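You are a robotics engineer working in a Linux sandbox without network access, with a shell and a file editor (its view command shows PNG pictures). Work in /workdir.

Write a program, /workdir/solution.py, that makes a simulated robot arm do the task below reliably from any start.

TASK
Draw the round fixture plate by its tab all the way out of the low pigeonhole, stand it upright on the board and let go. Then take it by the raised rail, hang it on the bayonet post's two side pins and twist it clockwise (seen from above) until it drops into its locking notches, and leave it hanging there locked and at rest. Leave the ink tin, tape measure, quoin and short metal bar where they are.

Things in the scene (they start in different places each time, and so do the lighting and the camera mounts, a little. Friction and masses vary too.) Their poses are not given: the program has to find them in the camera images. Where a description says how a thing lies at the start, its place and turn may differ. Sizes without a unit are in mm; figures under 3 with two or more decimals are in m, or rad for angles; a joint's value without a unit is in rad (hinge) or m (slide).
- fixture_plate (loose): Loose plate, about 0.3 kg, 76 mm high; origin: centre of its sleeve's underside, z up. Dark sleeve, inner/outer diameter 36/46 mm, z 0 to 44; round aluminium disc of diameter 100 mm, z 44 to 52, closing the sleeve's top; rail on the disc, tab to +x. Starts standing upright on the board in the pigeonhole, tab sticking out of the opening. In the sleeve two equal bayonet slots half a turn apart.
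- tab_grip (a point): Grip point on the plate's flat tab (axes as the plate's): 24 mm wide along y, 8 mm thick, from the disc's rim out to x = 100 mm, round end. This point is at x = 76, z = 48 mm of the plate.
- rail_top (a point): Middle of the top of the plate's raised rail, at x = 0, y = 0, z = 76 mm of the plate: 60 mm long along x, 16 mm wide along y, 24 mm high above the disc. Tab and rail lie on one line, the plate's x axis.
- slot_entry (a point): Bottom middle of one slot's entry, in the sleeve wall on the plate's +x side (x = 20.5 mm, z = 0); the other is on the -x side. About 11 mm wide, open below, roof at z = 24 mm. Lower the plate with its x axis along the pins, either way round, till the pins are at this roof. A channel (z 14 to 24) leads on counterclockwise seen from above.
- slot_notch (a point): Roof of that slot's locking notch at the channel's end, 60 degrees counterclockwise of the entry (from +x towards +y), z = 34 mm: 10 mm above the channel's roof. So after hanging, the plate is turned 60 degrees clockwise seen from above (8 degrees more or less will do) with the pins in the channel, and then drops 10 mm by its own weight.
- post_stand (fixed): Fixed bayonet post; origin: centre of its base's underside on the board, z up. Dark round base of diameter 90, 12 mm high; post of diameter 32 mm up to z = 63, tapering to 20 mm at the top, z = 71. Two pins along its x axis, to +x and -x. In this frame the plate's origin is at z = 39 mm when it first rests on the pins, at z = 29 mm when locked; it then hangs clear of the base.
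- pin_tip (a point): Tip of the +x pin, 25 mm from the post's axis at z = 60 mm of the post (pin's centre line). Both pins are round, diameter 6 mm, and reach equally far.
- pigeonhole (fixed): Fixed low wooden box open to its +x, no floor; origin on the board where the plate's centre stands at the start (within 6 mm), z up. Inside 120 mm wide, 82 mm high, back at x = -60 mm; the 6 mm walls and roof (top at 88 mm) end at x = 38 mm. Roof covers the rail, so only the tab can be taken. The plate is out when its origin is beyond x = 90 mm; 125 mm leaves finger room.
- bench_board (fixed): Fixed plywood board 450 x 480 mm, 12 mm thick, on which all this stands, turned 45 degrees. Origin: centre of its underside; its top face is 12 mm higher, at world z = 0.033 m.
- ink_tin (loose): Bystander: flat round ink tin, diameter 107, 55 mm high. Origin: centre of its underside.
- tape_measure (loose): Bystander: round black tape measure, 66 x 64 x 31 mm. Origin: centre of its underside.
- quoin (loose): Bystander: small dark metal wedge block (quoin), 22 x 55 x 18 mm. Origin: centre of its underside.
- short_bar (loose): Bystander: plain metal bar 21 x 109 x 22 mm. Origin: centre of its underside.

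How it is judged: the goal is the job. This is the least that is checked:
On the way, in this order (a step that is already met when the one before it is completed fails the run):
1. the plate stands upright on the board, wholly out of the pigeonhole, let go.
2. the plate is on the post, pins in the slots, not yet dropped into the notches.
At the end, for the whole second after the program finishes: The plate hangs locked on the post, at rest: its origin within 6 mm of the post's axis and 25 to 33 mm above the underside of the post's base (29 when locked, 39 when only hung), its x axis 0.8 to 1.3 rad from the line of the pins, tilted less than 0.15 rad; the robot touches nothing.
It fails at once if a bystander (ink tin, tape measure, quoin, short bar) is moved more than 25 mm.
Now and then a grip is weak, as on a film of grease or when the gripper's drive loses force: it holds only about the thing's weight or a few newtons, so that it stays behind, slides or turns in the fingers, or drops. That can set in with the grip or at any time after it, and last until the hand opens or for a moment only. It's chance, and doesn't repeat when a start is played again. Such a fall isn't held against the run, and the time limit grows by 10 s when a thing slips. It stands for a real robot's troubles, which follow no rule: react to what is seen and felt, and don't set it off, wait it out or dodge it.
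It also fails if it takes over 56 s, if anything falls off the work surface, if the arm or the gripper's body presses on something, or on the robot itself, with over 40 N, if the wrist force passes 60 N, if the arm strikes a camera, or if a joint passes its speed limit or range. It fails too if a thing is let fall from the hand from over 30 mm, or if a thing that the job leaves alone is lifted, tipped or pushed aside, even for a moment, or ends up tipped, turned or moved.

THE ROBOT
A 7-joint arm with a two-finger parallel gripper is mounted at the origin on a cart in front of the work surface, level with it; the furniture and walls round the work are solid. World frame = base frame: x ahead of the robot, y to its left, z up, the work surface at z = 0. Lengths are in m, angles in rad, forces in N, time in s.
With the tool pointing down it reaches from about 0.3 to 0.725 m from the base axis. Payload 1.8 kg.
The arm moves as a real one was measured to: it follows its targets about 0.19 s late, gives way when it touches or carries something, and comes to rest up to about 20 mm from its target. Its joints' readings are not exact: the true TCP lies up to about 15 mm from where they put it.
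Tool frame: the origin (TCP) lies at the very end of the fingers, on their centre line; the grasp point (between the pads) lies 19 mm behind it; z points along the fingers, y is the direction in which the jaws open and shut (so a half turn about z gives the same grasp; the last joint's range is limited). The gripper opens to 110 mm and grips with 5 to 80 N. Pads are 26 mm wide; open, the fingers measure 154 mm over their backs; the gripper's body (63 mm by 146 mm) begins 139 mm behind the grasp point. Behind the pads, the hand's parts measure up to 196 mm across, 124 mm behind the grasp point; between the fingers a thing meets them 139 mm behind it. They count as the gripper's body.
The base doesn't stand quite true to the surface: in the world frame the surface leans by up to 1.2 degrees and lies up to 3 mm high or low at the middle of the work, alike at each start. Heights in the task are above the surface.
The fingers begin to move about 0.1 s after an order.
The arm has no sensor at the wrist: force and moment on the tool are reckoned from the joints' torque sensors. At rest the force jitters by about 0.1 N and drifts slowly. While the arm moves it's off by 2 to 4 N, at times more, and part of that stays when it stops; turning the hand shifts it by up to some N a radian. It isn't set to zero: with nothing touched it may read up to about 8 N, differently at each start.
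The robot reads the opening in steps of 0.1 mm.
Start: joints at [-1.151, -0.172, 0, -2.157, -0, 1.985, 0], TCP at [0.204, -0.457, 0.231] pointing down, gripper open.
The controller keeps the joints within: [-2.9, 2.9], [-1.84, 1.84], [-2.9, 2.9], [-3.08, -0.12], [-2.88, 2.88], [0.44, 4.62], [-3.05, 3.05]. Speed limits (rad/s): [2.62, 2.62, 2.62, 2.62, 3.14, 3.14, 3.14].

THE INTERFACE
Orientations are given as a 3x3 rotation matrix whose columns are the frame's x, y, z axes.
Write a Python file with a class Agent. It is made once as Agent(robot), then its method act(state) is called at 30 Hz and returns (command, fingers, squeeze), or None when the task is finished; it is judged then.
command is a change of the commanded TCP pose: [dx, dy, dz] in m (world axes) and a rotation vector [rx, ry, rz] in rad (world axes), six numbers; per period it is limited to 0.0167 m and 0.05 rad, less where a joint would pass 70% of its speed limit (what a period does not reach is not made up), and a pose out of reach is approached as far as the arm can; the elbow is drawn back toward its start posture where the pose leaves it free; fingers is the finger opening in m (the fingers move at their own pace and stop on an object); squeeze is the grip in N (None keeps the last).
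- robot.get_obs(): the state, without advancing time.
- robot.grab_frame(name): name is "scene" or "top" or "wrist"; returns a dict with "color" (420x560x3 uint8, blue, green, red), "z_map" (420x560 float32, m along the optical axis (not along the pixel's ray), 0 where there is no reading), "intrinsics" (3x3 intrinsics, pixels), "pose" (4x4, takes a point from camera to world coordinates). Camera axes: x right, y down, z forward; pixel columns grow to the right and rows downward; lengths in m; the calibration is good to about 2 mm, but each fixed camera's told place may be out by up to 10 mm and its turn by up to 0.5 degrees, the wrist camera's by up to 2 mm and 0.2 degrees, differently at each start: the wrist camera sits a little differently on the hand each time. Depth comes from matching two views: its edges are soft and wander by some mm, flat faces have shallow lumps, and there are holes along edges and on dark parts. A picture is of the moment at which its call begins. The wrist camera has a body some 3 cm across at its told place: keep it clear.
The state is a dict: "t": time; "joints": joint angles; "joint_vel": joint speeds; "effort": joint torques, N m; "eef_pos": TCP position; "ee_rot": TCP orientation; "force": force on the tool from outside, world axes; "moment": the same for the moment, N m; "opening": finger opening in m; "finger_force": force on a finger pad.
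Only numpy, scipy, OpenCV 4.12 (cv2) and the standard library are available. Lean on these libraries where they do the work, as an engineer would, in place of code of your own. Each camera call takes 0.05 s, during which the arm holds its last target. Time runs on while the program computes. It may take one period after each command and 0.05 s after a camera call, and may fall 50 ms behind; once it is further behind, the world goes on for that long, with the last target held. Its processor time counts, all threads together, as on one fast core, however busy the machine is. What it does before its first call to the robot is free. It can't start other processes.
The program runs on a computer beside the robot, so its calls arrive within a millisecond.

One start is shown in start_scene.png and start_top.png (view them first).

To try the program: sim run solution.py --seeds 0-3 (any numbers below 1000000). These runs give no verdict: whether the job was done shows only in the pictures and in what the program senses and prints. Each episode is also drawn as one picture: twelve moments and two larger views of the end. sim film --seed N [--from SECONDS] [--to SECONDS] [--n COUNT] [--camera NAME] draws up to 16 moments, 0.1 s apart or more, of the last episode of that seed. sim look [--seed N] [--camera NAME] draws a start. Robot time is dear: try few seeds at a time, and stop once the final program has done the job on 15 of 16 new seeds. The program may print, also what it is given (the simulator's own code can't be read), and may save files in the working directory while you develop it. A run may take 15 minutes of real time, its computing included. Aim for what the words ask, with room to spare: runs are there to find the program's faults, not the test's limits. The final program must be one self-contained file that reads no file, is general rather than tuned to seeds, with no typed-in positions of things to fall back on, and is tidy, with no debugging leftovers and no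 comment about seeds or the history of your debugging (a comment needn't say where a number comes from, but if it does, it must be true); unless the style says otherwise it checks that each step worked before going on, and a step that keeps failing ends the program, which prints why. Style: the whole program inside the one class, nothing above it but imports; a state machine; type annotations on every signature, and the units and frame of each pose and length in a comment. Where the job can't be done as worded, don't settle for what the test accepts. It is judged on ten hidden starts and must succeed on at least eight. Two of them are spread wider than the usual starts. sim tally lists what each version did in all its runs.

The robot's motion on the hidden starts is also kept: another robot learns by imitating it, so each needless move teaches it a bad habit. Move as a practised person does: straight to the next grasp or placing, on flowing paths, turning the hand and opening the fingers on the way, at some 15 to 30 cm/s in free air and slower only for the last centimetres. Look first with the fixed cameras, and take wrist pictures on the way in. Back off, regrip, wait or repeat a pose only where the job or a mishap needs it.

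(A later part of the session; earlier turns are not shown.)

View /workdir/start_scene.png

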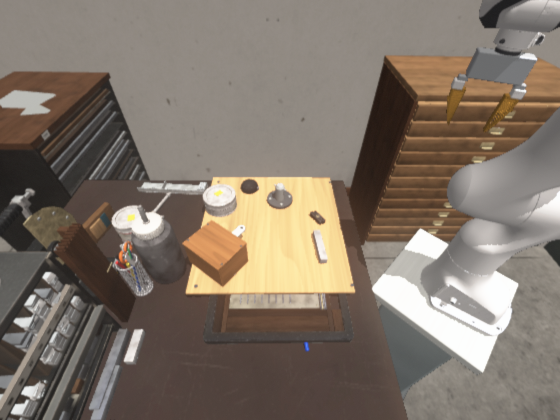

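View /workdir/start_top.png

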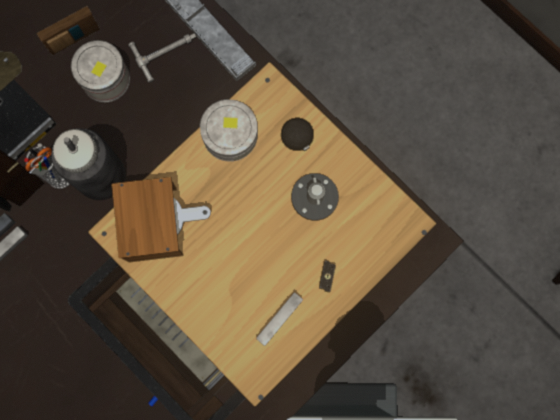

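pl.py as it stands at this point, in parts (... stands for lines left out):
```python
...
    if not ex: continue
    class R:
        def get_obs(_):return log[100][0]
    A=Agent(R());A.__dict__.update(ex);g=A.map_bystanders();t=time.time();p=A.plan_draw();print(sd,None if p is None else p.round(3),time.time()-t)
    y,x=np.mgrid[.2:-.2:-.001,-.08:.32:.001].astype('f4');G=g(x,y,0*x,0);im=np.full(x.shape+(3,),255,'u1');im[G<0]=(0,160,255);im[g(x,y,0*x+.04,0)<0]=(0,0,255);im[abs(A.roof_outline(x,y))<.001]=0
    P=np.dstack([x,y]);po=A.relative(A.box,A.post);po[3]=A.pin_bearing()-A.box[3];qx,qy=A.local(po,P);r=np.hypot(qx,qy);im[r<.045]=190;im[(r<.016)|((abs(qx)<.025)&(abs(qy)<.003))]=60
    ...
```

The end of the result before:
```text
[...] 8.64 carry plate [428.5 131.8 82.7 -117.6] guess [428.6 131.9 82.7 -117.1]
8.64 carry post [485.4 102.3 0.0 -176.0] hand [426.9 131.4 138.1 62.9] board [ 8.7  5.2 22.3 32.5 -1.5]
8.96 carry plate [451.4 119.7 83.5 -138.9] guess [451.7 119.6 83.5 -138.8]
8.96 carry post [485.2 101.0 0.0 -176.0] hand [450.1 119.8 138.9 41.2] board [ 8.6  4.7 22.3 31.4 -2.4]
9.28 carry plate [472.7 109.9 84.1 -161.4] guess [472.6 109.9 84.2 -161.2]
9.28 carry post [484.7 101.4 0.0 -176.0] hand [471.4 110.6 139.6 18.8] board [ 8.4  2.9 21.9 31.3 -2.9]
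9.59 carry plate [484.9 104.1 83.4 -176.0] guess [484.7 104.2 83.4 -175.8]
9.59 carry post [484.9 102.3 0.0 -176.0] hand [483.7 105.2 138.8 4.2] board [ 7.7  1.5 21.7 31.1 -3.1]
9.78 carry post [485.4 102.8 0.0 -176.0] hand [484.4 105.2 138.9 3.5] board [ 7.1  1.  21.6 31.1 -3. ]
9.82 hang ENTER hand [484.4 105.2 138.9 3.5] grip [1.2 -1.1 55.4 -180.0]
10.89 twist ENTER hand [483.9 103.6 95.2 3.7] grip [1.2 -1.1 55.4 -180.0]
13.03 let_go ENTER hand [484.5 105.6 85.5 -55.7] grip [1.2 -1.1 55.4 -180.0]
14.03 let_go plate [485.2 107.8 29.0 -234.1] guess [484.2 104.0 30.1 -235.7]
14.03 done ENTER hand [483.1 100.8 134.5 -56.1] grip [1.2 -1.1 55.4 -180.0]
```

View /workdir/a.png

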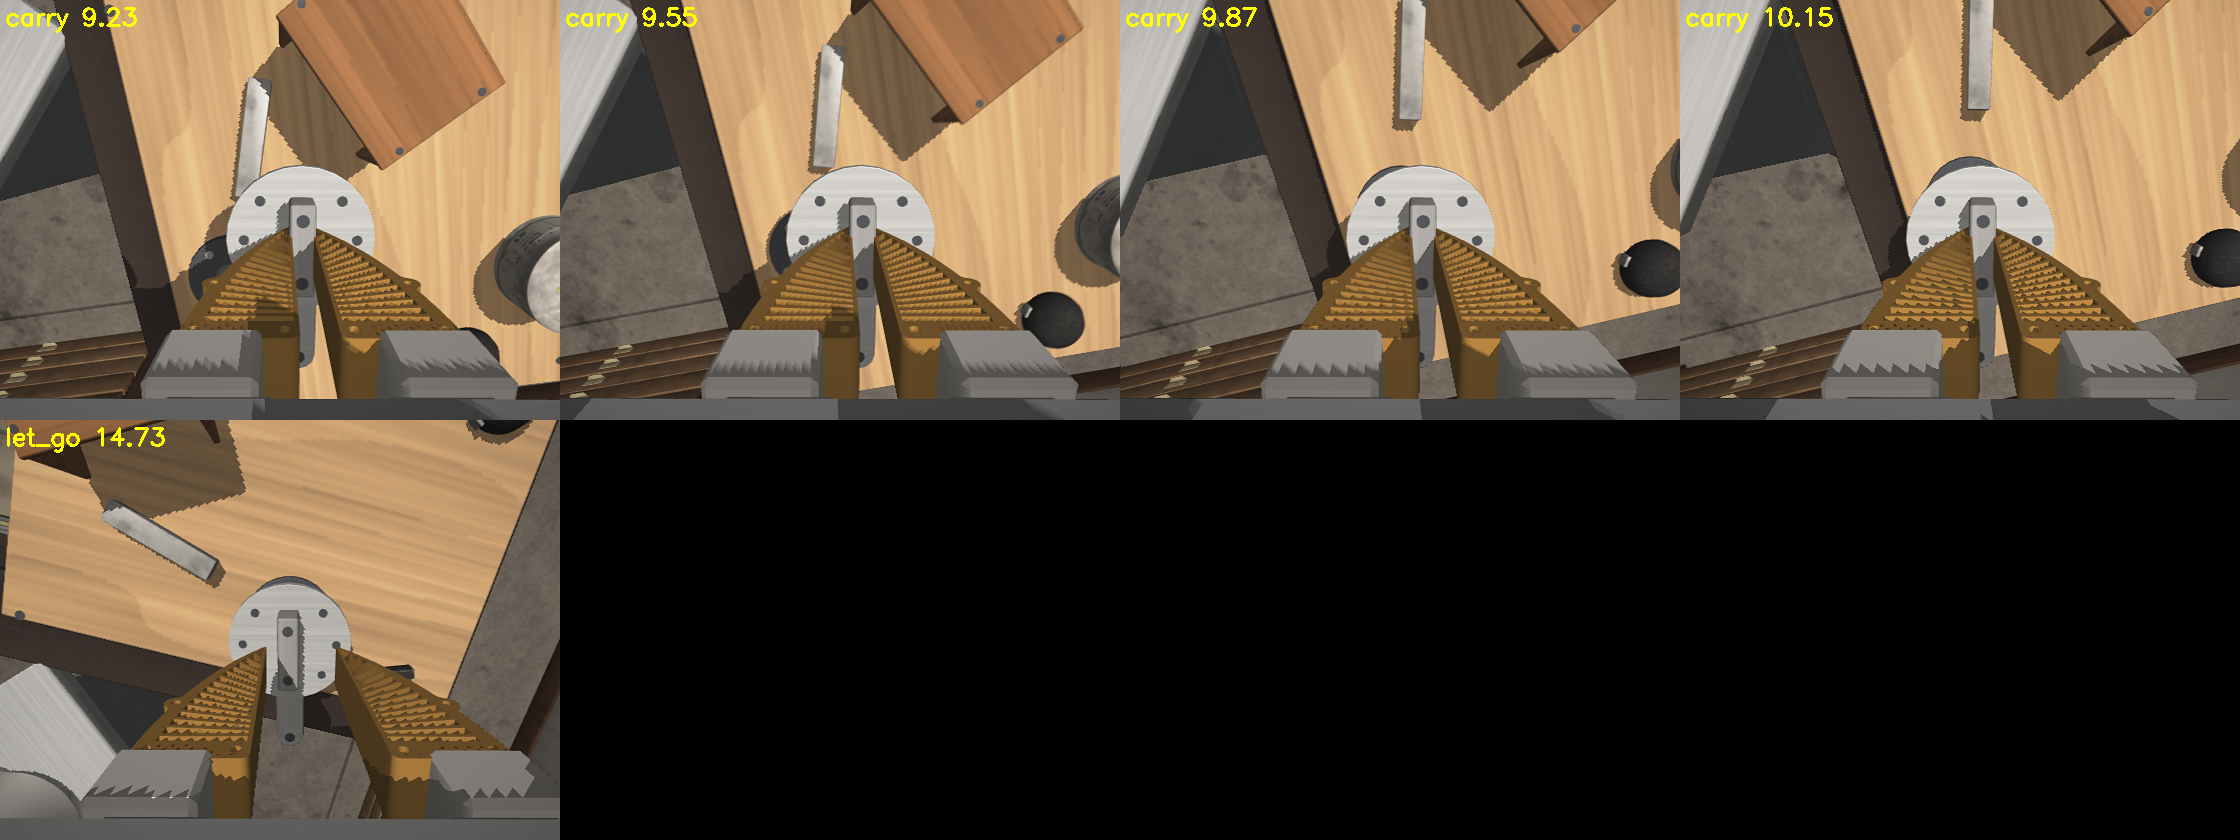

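```bash
cd /workdir; python3 - <<'E'
from ed import Ed
with Ed() as e:
    e.between("    def reach_tab(","    def holds(",'''    def reach_tab(self) -> Steps:
        """Swoops onto the tab, measuring post, pigeonhole and plate on the way."""
        way = self.way_to(self.compose(self.plate, self.TAB_GRIP))
        drop = np.array([0.0, 0.0, self.TAB_GRIP[2] - self.CLEAR_H, 0.0])  # m, the last, steep part
        travel = self.move(way - drop)
        self.move(drop, 1.1, delay=travel - 0.45)
        # The swoop bows sideways to pass over the post, to measure it from where the hand will work.
        to_post = (self.post - self.hand())[:2]  # m, board axes
        share = to_post @ way[:2] / (way[:2] @ way[:2])
        if 0.2 < share < 1.0:
            bow = np.append(to_post - share * way[:2], [0, 0]) / max(share ** 2 * (1 - share), 0.14)
            self.strokes.append((self.clock, travel, lambda u: bow * u ** 2 * (1 - u)))
        seen = False
        while self.time_left() > 0.35 and not self.bumped():
            if min(self.distance(self.hand(), thing) for thing in (self.post, self.box)) < 0.22:
                if self.picture_due():
                    seen |= self.study_scene()
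                    self.amend(self.compose(self.plate, self.TAB_GRIP))
            yield
        arrived = yield from self.arrive(0.003)
        if not self.sightings:
            return self.setback("the wrist camera did not see the post", "failed")
        self.bystander_gap = self.map_bystanders()
        return "draw" if seen and arrived else self.setback("the tab was not reached")

    def regrip_tab(self) -> Steps:
        """Brings the fingers back round the tab of a plate that is not yet out."""
        self.hop_to(self.TAB_GRIP, 0.0)
        return "draw" if (yield from self.arrive(0.003)) else self.setback("the tab was not reached")

    def draw(self) -> Steps:
        """Grips the tab and slides the plate out, round whatever is in the way, to a free spot."""
        self.fingers = 0.0
        yield
        box, origin = self.box.copy(), self.relative(self.box, self.plate)
        plan = self.plan_draw(origin)
        if plan is None:
            return self.setback("there is no free way out of the pigeonhole", "failed")
        if not (yield from self.close_on(self.TAB_WIDTH)):
            return self.setback("the fingers have no hold on the tab")

        def hand_at(u: float) -> np.ndarray:
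            """TCP pose at the share u of the way."""
            plate = self.draw_path(plan[:, None], np.array([u]), origin)[0, 0]
            return self.compose(self.compose(box, plate), self.TAB_GRIP)

        poses = np.array([hand_at(u) for u in np.linspace(0.0, 1.0, 12)])
        extent = np.abs(np.diff(poses, axis=0)).sum(axis=0)  # m and rad, board axes
        duration = 0.6 + max(np.linalg.norm(extent[:3]) / 0.14, extent[3] / 0.8)
        self.strokes.append((self.clock, duration, lambda u: hand_at(u) - poses[0]))
        self.finish = self.clock + duration
        self.grip = self.TAB_GRIP.copy()
        self.load = self.WEIGHT if extent[2] > 0.004 else 0.0
        while self.time_left() > 0.15:
            self.plate = self.held_plate()
            if self.bumped() or not self.holds(self.TAB_WIDTH):
                return self.setback("the grip on the tab gave way or the plate jammed")
            if self.time_left() > 0.5 and self.picture_due():
                view = self.look("wrist")
                plate = self.see_plate(view, self.plate)
                if plate is not None and self.distance(plate, self.plate) > 0.009:
                    self.plate = plate
                    return self.setback("the tab slides in the fingers")
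                self.anchor(self.box, self.see_box(view))
            yield
        return "release"

    def release(self) -> Steps:
        """Lets go of the tab and checks that the plate stands clear of the pigeonhole."""
        yield from self.open_fingers()
        plate = self.see_plate(self.look("wrist"), self.plate)
        if plate is None or abs(plate[2]) > 0.004 or self.tilt > 0.06:
            return self.setback("the plate does not stand upright where it was put")
        self.plate = plate
        return "reach_rail" if self.is_out() else self.setback("the plate is not yet out", "regrip_tab")

    def reach_rail(self) -> Steps:
        """Hops over the disc's rim and down onto the rail, and grips it."""
        self.hop_to(self.RAIL_GRIP, 0.012)
        yield from self.coast(0.6)
        plate = self.see_plate(self.look("wrist"), self.plate)
        if plate is not None:
            self.plate[:3] = plate[:3]
            self.amend(self.compose(self.plate, self.RAIL_GRIP))
        if not (yield from self.arrive(0.003)):
            return self.setback("the rail was not reached")
        if not (yield from self.close_on(self.RAIL_WIDTH)):
            return self.setback("the fingers have no hold on the rail")
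        self.grip = self.RAIL_GRIP.copy()
        self.measure_grip(self.look("wrist"))
        return "twist" if self.is_on_post() else "carry"

    def carry(self) -> Steps:
        """Arcs over to the post, turning the slots to the pins, and centres on the post's base."""
        self.post[:2] = self.post_from_above()
        self.post[3] = self.handy_yaw(self.pin_bearing() + self.PIN_SEARCH[self.refusals])
        self.load = self.WEIGHT
        above = self.post + [0, 0, self.CARRY_H, 0]
        way = self.way_to(self.compose(above, self.grip))
        lift = self.move(way * [0, 0, 1, 0])
        self.move(way * [1, 1, 0, 1], 1.15 * self.pace(way), delay=lift / 2)
        first_grip = self.grip.copy()
        while self.time_left() > 0.15:
            self.plate = self.held_plate()
            over_post = self.distance(self.plate, self.post) < self.BASE_R
            if not self.holds(self.RAIL_WIDTH):
                return self.setback("the plate slipped from the fingers")
            if self.bumped() or self.tilt > 0.1:
                return self.setback("the plate met something or hangs askew", "set_down")
            sliding = np.linalg.norm((self.grip - first_grip)[:3]) > 0.003
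            if (sliding or self.obs["finger_force"] < self.WEAK) and not over_post:
                return self.setback("the grip on the rail is giving way", "set_down")
            if self.picture_due():
                view = self.look("wrist")
                self.measure_grip(view)
                if self.distance(self.plate, self.post) < 0.07:
                    self.anchor(self.post, self.see_post(view, self.held_plate()))
                if sliding:
                    self.amend(self.compose(above, self.grip))
                    first_grip = self.grip.copy() if over_post else first_grip
            yield
        return "hang"

    def hang(self) -> Steps:
        """Lowers the sleeve over the post until the pins reach the slots' roofs."""
        view = self.look("wrist")
        self.measure_grip(view)
        shift = self.anchor(self.post, self.see_post(view, self.held_plate()))
        way = self.way_to(self.compose(self.post + [0, 0, self.HUNG_H + 0.001, 0], self.grip))
        self.move(way * [1, 1, 0, 1], 0.35)
        self.move(way * [0, 0, 1, 0], 1.1, delay=30 * np.linalg.norm(shift))
        while self.held_plate()[2] > self.HUNG_H + 0.008:
            self.plate = self.held_plate()
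            if self.plate[2] < self.POST_TOP - 0.003:
                self.firm[:2] = 0.0  # from here on the post guides the sleeve
            if not self.holds(self.RAIL_WIDTH):
                return self.setback("the plate slipped from the fingers")
            if self.push()[2] > 10.0 or self.time_left() < -0.5:
                self.halt()
                self.refusals = (self.refusals + 1) % len(self.PIN_SEARCH)
                self.measure_grip(self.look("wrist"))
                self.plate = self.held_plate()
                if self.is_on_post():
                    break
                return self.setback("the sleeve did not go down over the pins", "carry")
            yield
        return "twist"

    def twist(self) -> Steps:
        """Turns the plate to the channels' end and lets it sink into the notches."""
        self.firm[:2] = 0.0
        self.move([0, 0, 0, self.wrap(self.post[3] - self.TWIST - self.goal()[3], np.pi)])
        moment_zero = self.obs["moment"][2]  # N m, about world z
        while self.time_left() > 0.3:
            if self.bumped() or abs(self.obs["moment"][2] - moment_zero) > 1.2:
                self.halt()
                break
            yield
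        self.move([0, 0, self.LOCKED_H + self.grip[2] - self.goal()[2], 0], 0.5)
        self.force_zero = self.obs["force"].copy()
        while self.time_left() > 0.08 and self.push()[2] < 8.0:
            yield
        return "let_go"

    def let_go(self) -> Steps:
        """Opens, rises clear of the rail and checks that the plate has dropped into the lock."""
        self.plate = self.held_plate()
        self.halt()
        yield from self.open_fingers()
        return "leave"

    def leave(self) -> Steps:
        """Rises clear of the rail and checks that the plate has dropped into the lock."""
        self.move([0, 0, max(self.HUNG_H + self.RAIL_TOP + 0.02 - self.goal()[2], 0.0), 0])
        yield from self.coast(0.0)
        plate = self.see_plate(self.look("wrist"), self.plate)
        if plate is None:
            return self.setback("the plate is not to be seen on the post")
        self.plate = plate
        return "done" if self.is_locked() else self.setback("the plate has not locked")

    def set_down(self) -> Steps:
        """Stands a badly held plate on the nearest free spot, to take a new grip on it."""
        plate = self.relative(self.box, self.held_plate())
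        x, y = np.mgrid[-0.15:0.15:0.005, -0.15:0.15:0.005]
        spots = plate * [1, 1, 0, 1] + np.stack([x, y, 0 * x, 0 * x], axis=-1)  # pigeonhole's frame
        room = np.minimum(np.minimum(*self.gaps(spots)), spots[..., 0] - self.OUT_X)
        spot = spots.reshape(-1, 4)[np.argmin(np.hypot(x, y) + 30 * np.maximum(0.012 - room, 0.0))]
        self.halt()
        way = self.way_to(self.compose(self.compose(self.box, spot), self.grip))
        travel = self.move(way * [1, 1, 0, 0])
        self.move(way * [0, 0, 1, 0], delay=travel - 0.5)
        while self.time_left() > 0.05 and self.holds(self.RAIL_WIDTH):
            if self.time_left() < 0.6 and self.push()[2] > 10.0:
                break
            yield
        self.plate = self.held_plate()
        return "recover"

    def recover(self) -> Steps:
        """Lets go, finds out where the plate is now and picks the job up from there."""
        self.halt()
        yield from self.open_fingers()
        plate = yield from self.locate_plate()
        if plate is None:
            # Rise, and bring the camera over the place where the plate was last known.
            way = self.way_to(self.compose(self.plate, self.TAB_GRIP)) * [1, 1, 0, 0]
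            rise = self.move([0, 0, self.POST_TOP + self.RAIL_TOP + 0.02 - self.goal()[2], 0])
            self.move(way, delay=rise - 0.3)
            yield from self.coast(0.1)
            plate = yield from self.locate_plate()
        if plate is None:
            return self.setback("the plate is out of sight or has fallen over", "failed")
        self.plate = plate
        if self.is_locked():
            return "leave"
        return "reach_rail" if self.is_out() or self.is_on_post() else "regrip_tab"

    # ------------------------------------------------------------------ checks

    def is_out(self) -> bool:
        """Whether the plate is wholly out of the pigeonhole."""
        return self.relative(self.box, self.plate)[0] > self.OUT_X + 0.003

    def is_on_post(self) -> bool:
        """Whether the plate is on the post with the pins in its slots."""
        return (self.distance(self.plate, self.post) < 0.02
                and self.LOCKED_H - 0.005 < self.plate[2] < self.HUNG_H + 0.005)

    def is_locked(self) -> bool:
        """Whether the plate hangs turned, and as low as only the notches let it."""
        turned = abs(self.wrap(self.plate[3] - self.post[3] + self.TWIST, np.pi)) < 0.35
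        return self.is_on_post() and turned and abs(self.plate[2] - self.LOCKED_H) < 0.003

''')
    e.r('"""Opens, rises clear of the rail and checks that the plate has dropped into the lock."""','"""Opens the fingers, leaving the plate to its own weight."""')
    e.r("twist > let_go > done.\n    A step that did not work leads to recover, which looks for the plate and rejoins the chain.",
        "twist > let_go > leave.\n    A step that did not work leads (by set_down, if the plate is in the air) to recover, which\n    looks for the plate and rejoins the chain.")
    e.r("""self.draw, self.release, self.reach_rail,
            self.carry, self.hang, self.twist, self.let_go, self.recover)}""","""self.regrip_tab, self.draw, self.release, self.reach_rail,
            self.carry, self.hang, self.twist, self.let_go, self.leave, self.set_down, self.recover)}""")
    e.r("""        self.board_at_post: Optional[np.ndarray] = None
        self.sightings: list[np.ndarray] = []
""","""        self.tilt = 0.0  # rad between the plate's axis and the board's normal, as last seen
        # Per sighting of the post: x, y of the hand from it, then its own world x, y (m).
        self.sightings: list[np.ndarray] = []
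        self.refusals = 0  # how often the sleeve did not go over the pins
""")
    e.r("        self.start = np.zeros(4)","""        self.bystander_gap: Optional[Callable] = None  # see map_bystanders
        self.picture_time = 0.0  # s of motion time at the last picture
        self.shutter = False  # whether the next period begins with a picture
        self.start = np.zeros(4)""")
    e.r("""            self.force_zero = self.obs["force"].copy()
            self.steps =""","""            self.force_zero, self.shutter = self.obs["force"].copy(), False
            self.steps =""")
    e.r("    # Pigeonhole, m in","    PIN_SEARCH = (0.0, 0.0, 0.17, -0.17, np.pi / 2)  # rad added to the pins' bearing, try by try\n    # Pigeonhole, m in")
    e.r("    SQUEEZE = 60.0  # N\n","    CLEAR_H = 0.112  # m, board frame: TCP height that clears everything on the board\n    SQUEEZE = 60.0  # N\n    WEAK = 12.0  # N on a pad, below which a grip is not to be trusted\n")
    e.r("MAX_TRIES = 4","MAX_TRIES = 5")
    e.r("    def bumped(self) -> bool:\n",'    def bumped(self) -> bool:\n        """Whether the hand, or what it holds, has run into something."""\n')
    e.r("    @staticmethod\n    def compose(",'''    @staticmethod
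    def distance(one: np.ndarray, other: np.ndarray) -> float:
        """Distance (m) between two poses along the board."""
        return float(np.linalg.norm((one - other)[:2]))

    @staticmethod
    def compose(''')
    e.between("    def way_to(","    def pace(",'''    def last_joint(self, pose: np.ndarray) -> float:
        """Angle (rad) that the arm's last joint takes at this TCP pose."""
        return self.wrap(np.arctan2(pose[1], pose[0]) - pose[3])

    def way_to(self, pose: np.ndarray) -> np.ndarray:
        """Change of pose (m, rad, board axes) from the present goal to this TCP pose."""
        goal = self.goal()
        way = pose - goal
        way[3] = self.wrap(way[3])
        if abs(way[3]) > 1.0:
            # A wide turn goes the way round that keeps the last joint within its range.
            swing = self.wrap(np.arctan2(pose[1], pose[0]) - np.arctan2(goal[1], goal[0]))
            way[3] = swing + self.last_joint(goal) - self.last_joint(pose)
        return way

    def handy_yaw(self, bearing: float) -> float:
        """Of the plate's two yaws (rad, board frame) along the pins, the nearer that allows the twist."""
        def effort(yaw: float) -> float:
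            """Turn (rad) of the last joint, with a penalty where its range does not suffice."""
            joint = self.last_joint(self.compose(np.append(self.post[:3], yaw), self.grip))
            in_range = -self.WRIST_RANGE < joint < self.WRIST_RANGE - self.TWIST
            return abs(joint - self.last_joint(self.hand())) + (0.0 if in_range else 10.0)

        return min((bearing, bearing + np.pi), key=effort)

''')
    e.r("    def amend(",'''    def hop_to(self, grip: np.ndarray, headroom: float) -> None:
        """Sets off for a grip (m, rad, plate's frame), passing this much (m) higher on the way."""
        target = self.compose(self.plate, grip)
        way, offset = self.way_to(target), self.relative(target, self.goal())
        in_line = abs(offset[1]) < 0.01 and abs(offset[3]) < 0.25  # the fingers pass either side
        if in_line and (abs(offset[0]) < 0.03 or headroom == 0.0):
            self.move(way)
            return
        if not in_line:
            headroom = self.RAIL_TOP + 0.02 - grip[2]
        rise = max(way[2] + headroom, 0.0)  # m
        wait = max(self.move([0, 0, rise, 0]) - (0.42 if in_line else 0.25), 0.0) * (rise > 0.0)
        travel = wait + self.move(way * [1, 1, 0, 1], delay=wait)
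        self.move([0, 0, way[2] - rise, 0], delay=travel - (0.5 if in_line else 0.35))

    def amend(''')
    e.r("""        self.board_steered = self.board.copy()

    def time_left""","""        self.board_steered, self.firm = self.board.copy(), np.ones(6)

    def time_left""")
    e.r("""                self.board_steered = self.board.copy()
                self.halt()""","                self.halt()")
    e.r("yield from self.coast(0.1)\n        while not","yield from self.coast(0.15)\n        while not")
    e.r("error[:3] * self.firm[:3]) / tolerance, abs(error[3]) / 0.02)","error[:3]) / tolerance, abs(error[3]) / 0.03)")
    e.r('''        deadline = self.clock + 0.9
        while self.clock < deadline and self.obs["finger_force"] < 0.6 * self.SQUEEZE:
            yield
        return self.holds(width)''','''        deadline = self.clock + 0.6
        while self.clock < deadline and self.obs["finger_force"] < 2 * self.WEAK:
            yield
        return self.holds(width) and self.obs["finger_force"] > self.WEAK''')
    e.r("tells whether they stopped on something","tells whether they have a firm hold on something")
    e.r("    def open_fingers(self) -> Steps:\n",'    def open_fingers(self) -> Steps:\n        """Opens the fingers until they are clear of what they held."""\n')
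    e.between("        poses = np.array([self.reference(self.clock - i","\n        tcp, flange = self.jac","""        # Three poses round the one to steer for, and three round the one that is due now.
        lead = 0.025 * self.shutter - tick  # s; a picture holds the target for longer
        poses = np.array([self.reference(self.clock + middle + side * tick)
                          for middle in (lead, -self.LAG) for side in (1, 0, -1)])
        path = np.c_[axes.apply(poses[:, :3]) + self.board[:3], np.zeros((6, 2)), poses[:, 3]]  # world
        lead_rot, due_rot = axes * Rotation.from_euler("xz", [[np.pi, yaw] for yaw in poses[[1, 4], 3]])
""")
    e.r("path[3, :3] - self","path[4, :3] - self");e.r("(path[2] - path[4])","(path[3] - path[5])")
    e.r("    def look(",'''    def picture_due(self) -> bool:
        """Paces the pictures taken on the move, giving the steering one period's notice of each."""
        due = self.shutter
        self.shutter = not due and self.clock > self.picture_time + 0.27
        return due

    def look(''')
    e.r("        obs = self.robot.get_obs()\n        frame","        obs, self.picture_time = self.robot.get_obs(), self.clock\n        frame")
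    e.r("def see_box(self, view: View, guess: np.ndarray)","def see_box(self, view: View)")
    e.r("pigeonhole near the guess, if its","pigeonhole, if its");e.r("box = self.fit_outlines(view, guess,","box = self.fit_outlines(view, self.box,");e.r("self.see_box(view, self.box)","self.see_box(view)")
    e.r('"""Pose of the post, by the rim of its base."""','"""Pose of the post, by the rim of its base, which a plate at the pose `screen` partly hides."""')
    e.between("    def see_plate(","    def study_scene(",'''    def see_plate(self, view: View, guess: np.ndarray) -> Optional[np.ndarray]:
        """Pose of the plate near the guess, if it is more or less upright; notes its tilt."""
        xy, lift = view.xy[::3, ::3], view.h[::3, ::3] - self.DISC_TOP
        x, y = self.local(guess, xy)
        top = (self.plate_outline(x, y) < -0.002) & (self.rail_outline(x, y) > 0.004)
        top &= np.abs(lift - guess[2]) < 0.02
        if top.sum() < 40:
            return None
        design, lift = np.c_[np.ones(top.sum()), xy[top] - guess[:2]], lift[top]
        plane = np.array([np.median(lift), 0.0, 0.0])  # lift at the guess (m), and two slopes
        for band in (0.012, 0.006, 0.003, 0.002):
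            on = np.abs(lift - design @ plane) < band
            plane = np.linalg.lstsq(design[on], lift[on])[0]
        # Level the picture by the disc's slopes before matching outlines.
        origin, slope = np.float32(guess[:2]), np.float32(plane[1:])
        height = view.h - (view.xy[..., 0] - origin[0]) * slope[0] - (view.xy[..., 1] - origin[1]) * slope[1]
        plate = self.fit_outlines(replace(view, h=height), np.array([*guess[:2], plane[0], guess[3]]),
                                  [(self.DISC_TOP, self.plate_outline), (self.RAIL_TOP, self.rail_outline)])
        if plate is None or np.hypot(*slope) > 0.45:
            return None
        plate[2] += (plate[:2] - origin) @ slope
        self.tilt = float(np.hypot(*slope))
        centred = self.fit_rim(view, plate, self.DISC_R, self.DISC_BOTTOM, self.DISC_TOP)
        return plate if centred is None or self.tilt > 0.05 else centred

    def find_plate(self, view: View) -> Optional[np.ndarray]:
        """Pose of a lost plate: where it was, below that, on the post, or wherever a rail shows."""
        guesses = [self.plate, self.plate * [1, 1, 0, 1]]
        guesses += [np.array([*self.post[:2], h, self.plate[3]]) for h in (self.HUNG_H, self.POST_TOP)]
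        for points in self.blobs(view, np.abs(view.h - self.RAIL_TOP - 0.004) < 0.011):
            centre, sides, degrees = cv2.minAreaRect(points)
            if 0.01 < min(sides) < 0.025 and 0.035 < max(sides) < 0.07:
                yaw = np.radians(degrees + 90.0 * (sides[0] < sides[1]))
                guesses.insert(0, np.array([*centre, 0.0, self.plate[3] + self.wrap(yaw - self.plate[3], np.pi)]))
        guesses += [self.compose(self.plate, np.array([-lag, 0, 0, 0])) for lag in (0.02, 0.04, 0.06)]
        for guess in guesses:
            plate = self.see_plate(view, guess)
            if plate is not None and (plate := self.see_plate(view, plate)) is not None:
                return plate
        return None

    def locate_plate(self) -> Steps:
        """Gives the plate's pose once two wrist pictures agree on it, or None."""
        before = None
        for _ in range(4):
            view = self.look("wrist")
            plate = self.find_plate(view)
            if plate is not None:
                if self.distance(plate, self.box) < self.distance(plate, self.post):
                    plate = plate - self.anchor(self.box, self.see_box(view))
                if before is not None and np.linalg.norm((plate - before)[:3]) < 0.003:
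                    return plate
            before = plate
            yield
        return None

    def measure_grip(self, view: View) -> None:
        """Measures where the rail sits in the fingers, which themselves set its direction."""
        plate = self.see_plate(view, self.held_plate())
        if plate is not None:
            plate[3] = self.held_plate()[3]
            self.grip = self.relative(plate, self.hand())

''')
    e.r("import dataclass\n","import dataclass, replace\n")
    e.r('"""Yaw (rad, board frame) for the plate along the pins that needs the least turning."""','"""Bearing (rad, board frame) of the line of the pins."""')
    e.between("        if bolts.max() > 1.0","\n    # ------------------------------------------------------------------ planning","        return yaw + finer if bolts.max() > 1.0 and abs(finer) < 0.25 else yaw\n")
    e.r("((self.clouds[0], 0.014)","((self.clouds[0], 0.024)")
    e.between("        labels, count = ndimage.label(np.abs","            if taken.any()","""        labels, count = ndimage.label(height > 0.007)
        tops = np.append(0.0, ndimage.maximum(height, labels, np.arange(1, count + 1)))[labels]
        low = ((tops > 0.01) & (tops < 0.026)) | (height < -0.007)  # beyond the board's edge, too
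        layers = []
        for taken in (low, (tops >= 0.026) & (tops < 0.038), tops >= 0.038):
""")
    e.between("    def plan_draw(","        def cost(",'''    def gaps(self, poses: np.ndarray) -> tuple[np.ndarray, np.ndarray]:
        """Least gaps (m) to the fixed things and to the bystanders, per plate pose (pigeonhole's frame)."""
        post = np.float32(self.relative(self.box, self.post))
        x, y, h, yaw = np.float32(np.moveaxis(poses, -1, 0))
        c, s = np.cos(yaw), np.sin(yaw)
        fixed = np.maximum(x - 0.031 - self.ROOF_FRONT, 0.01 - 2 * h)  # no hop with the rail under the roof
        loose = np.ones_like(x)
        for along, across, underside, radius in self.HULL:
            px, py, bottom = x + c * along - s * across, y + s * along + c * across, h + underside
            loose = np.minimum(loose, self.bystander_gap(px, py, bottom, radius))
            qx, qy = self.local(post, np.stack([px, py], axis=-1))
            to_axis = np.hypot(qx, qy)
            to_pins = np.hypot(np.maximum(np.abs(qx) - 0.022, 0.0), qy) - 0.003
            fixed = np.minimum(fixed, np.minimum(to_axis - self.POST_R, to_pins) - radius)
            if radius == self.SLEEVE_R:
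                gap = np.maximum(to_axis - self.BASE_R - radius, bottom - self.BASE_TOP)
            elif radius == self.DISC_R:
                to_wall = np.hypot(np.maximum(px - self.ROOF_FRONT, 0.0), np.abs(py) - self.WALL_Y)
                to_roof = np.maximum(px - self.ROOF_FRONT - radius, self.CEILING - self.DISC_TOP - h)
                gap = np.minimum(to_wall - radius, to_roof)
            else:
                gap = self.roof_outline(px, py) - radius
            fixed = np.minimum(fixed, gap)
        return fixed, loose

    def plan_draw(self, origin: np.ndarray) -> Optional[np.ndarray]:
        """The shortest clear way out (see draw_path) from this plate pose (pigeonhole's frame)."""
        self.post[3] = self.pin_bearing()
        u = np.linspace(0.0, 1.0, 21)

''')
    e.s=e.s.replace("loose = gaps(","loose = self.gaps(")
    e.r("    # Post, m in the post's frame.\n","""    # Upright cylinders round sleeve, disc, tab and the fingers on it: x, y, underside, radius.
    HULL = ((0.0, 0.0, 0.0, SLEEVE_R), (0.0, 0.0, DISC_BOTTOM, DISC_R), (0.088, 0.0, DISC_BOTTOM, 0.012),
            (0.076, 0.018, 0.037, 0.018), (0.076, -0.018, 0.037, 0.018))
    # Post, m in the post's frame.
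    POST_R = 0.016
""")
    e.r("    ROOF_FRONT = 0.038\n","    ROOF_FRONT = 0.038\n    WALL_Y = 0.060\n")
E
sed -i 's/def plan_draw(s):/def plan_draw(s,o):/; s/super().plan_draw()/super().plan_draw(o)/; s/s._e(.plate.,s._f(r),/s._e("plate",s._f(r),"tilt %.3f"%s.tilt,/; s/s._f(s.relative(s.post,s.plate)))/s._f(s.relative(s.post,s.plate)),"tilt %.3f"%s.tilt)/' wrap.txt
sed -i 's/g=A.map_bystanders();t=time.time();p=A.plan_draw();print(sd,None if p is None else p.round(3),time.time()-t)/g=A.bystander_gap=A.map_bystanders();o=A.relative(A.box,A.plate);p=A.plan_draw(o);print(sd,None if p is None else (p[6:].round(3),[round(float(a.min())*1e3,1) for a in A.gaps(A.draw_path(p[:,None],np.linspace(0,1,41),o))]))/' pl.py
bash go.sh 22-25;bash go.sh 0; bash go.sh 14; bash go.sh 29; bash go.sh 20;python3 pl.py 22 23 24 25 0 14 29 20
```

View /workdir/b.png

```text
seed 22: ran (14.97 s, 0.14 s of it while the program computed)
  peaks : {'wrist_N': 5.47, 'joint_speed': 0.46}
    Done: the plate hangs locked on the post.
     reach_tab@0.0 draw@3.9 release@6.5 reach_rail@6.7 carry@8.1 hang@9.7 twist@10.6 let_go@12.5 leave@12.7 done@13.6
    final rel post [0.5 -7.1 28.5 -57.6] tilt 0.127
seed 23: ran (14.92 s, 0.05 s of it while the program computed)
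  peaks : {'wrist_N': 5.26, 'joint_speed': 0.4}
    Done: the plate hangs locked on the post.
     reach_tab@0.0 draw@3.8 release@5.5 reach_rail@5.7 carry@7.1 hang@9.6 twist@10.6 let_go@12.5 leave@12.7 done@13.6
    final rel post [1.1 1.4 28.4 -57.3] tilt 0.114
seed 24: ran (14.72 s, 0.05 s of it while the program computed)
  peaks : {'wrist_N': 4.73, 'joint_speed': 0.4}
    Done: the plate hangs locked on the post.
     reach_tab@0.0 draw@3.8 release@5.5 reach_rail@5.7 carry@7.1 hang@9.4 twist@10.4 let_go@12.3 leave@12.5 done@13.4
    final rel post [-1.0 -3.8 28.3 -58.6] tilt 0.131
seed 25: ran (14.01 s, 0.09 s of it while the program computed)
  peaks : {'wrist_N': 4.48, 'joint_speed': 0.4}
    Done: the plate hangs locked on the post.
     reach_tab@0.0 draw@3.8 release@5.6 reach_rail@5.7 carry@7.2 hang@8.7 twist@9.7 let_go@11.6 leave@11.8 done@12.7
    final rel post [-1.9 -6.1 28.2 -58.0] tilt 0.129
seed 22 drawn, picture: /workdir/pics/film_43_22.png
seed 23 drawn, picture: /workdir/pics/film_43_23.png
seed 24 drawn, picture: /workdir/pics/film_43_24.png
seed 25 drawn, picture: /workdir/pics/film_43_25.png
4 run
seed 0: ran (14.17 s, 0.07 s of it while the program computed)
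  peaks : {'wrist_N': 5.21, 'joint_speed': 0.41}
    Done: the plate hangs locked on the post.
     reach_tab@0.0 draw@4.0 release@5.7 reach_rail@5.9 carry@7.3 hang@8.9 twist@9.8 let_go@11.7 leave@11.9 done@12.8
    final rel post [-0.7 -7.5 28.4 -57.4] tilt 0.127
seed 0 drawn, picture: /workdir/pics/film_44_0.png
1 run
seed 14: ran (14.26 s, 0.06 s of it while the program computed)
  peaks : {'wrist_N': 4.3, 'joint_speed': 0.4}
    Done: the plate hangs locked on the post.
     reach_tab@0.0 draw@3.9 release@5.6 reach_rail@5.8 carry@7.2 hang@8.9 twist@9.9 let_go@11.8 leave@12.0 done@12.9
    final rel post [-0.7 -7.3 28.5 -57.3] tilt 0.130
seed 14 drawn, picture: /workdir/pics/film_45_14.png
1 run
seed 29: ran (15.24 s, 0.07 s of it while the program computed)
  peaks : {'wrist_N': 4.52, 'joint_speed': 0.41}
    Done: the plate hangs locked on the post.
     reach_tab@0.0 draw@3.7 release@5.5 reach_rail@5.7 carry@7.1 hang@10.0 twist@10.9 let_go@12.8 leave@13.0 done@13.9
    final rel post [6.3 -7.4 28.2 -59.0] tilt 0.132
seed 29 drawn, picture: /workdir/pics/film_46_29.png
1 run
seed 20: ran (14.15 s)
  peaks : {'wrist_N': 5.64, 'joint_speed': 0.41}
    Done: the plate hangs locked on the post.
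     reach_tab@0.0 draw@3.7 release@5.4 reach_rail@5.5 carry@7.0 hang@8.8 twist@9.8 let_go@11.7 leave@11.9 done@12.8
    final rel post [-0.8 -6.6 28.3 -57.6] tilt 0.131
seed 20 drawn, picture: /workdir/pics/film_47_20.png
1 run
22 (array([ 0.12 ,  0.083, -0.05 , -0.022,  0.385]), [2.5, 13.9])
23 (array([ 0.113, -0.032, -0.296, -0.022,  0.532]), [7.1, 12.1])
24 (array([ 0.12 , -0.007,  0.012, -0.001,  0.669]), [9.2, 14.2])
25 (array([ 0.12 , -0.014,  0.024, -0.039,  0.259]), [6.4, 63.7])
0 (array([ 0.12 ,  0.021,  0.171, -0.009,  0.51 ]), [5.9, 75.1])
14 (array([ 0.12 , -0.002, -0.158,  0.001,  0.202]), [8.7, 7.1])
29 (array([ 0.12 ,  0.023,  0.857, -0.029,  0.53 ]), [-0.4, 14.4])
20 (array([0.12 , 0.   , 0.079, 0.   , 0.5  ]), [4.7, 14.4])
```

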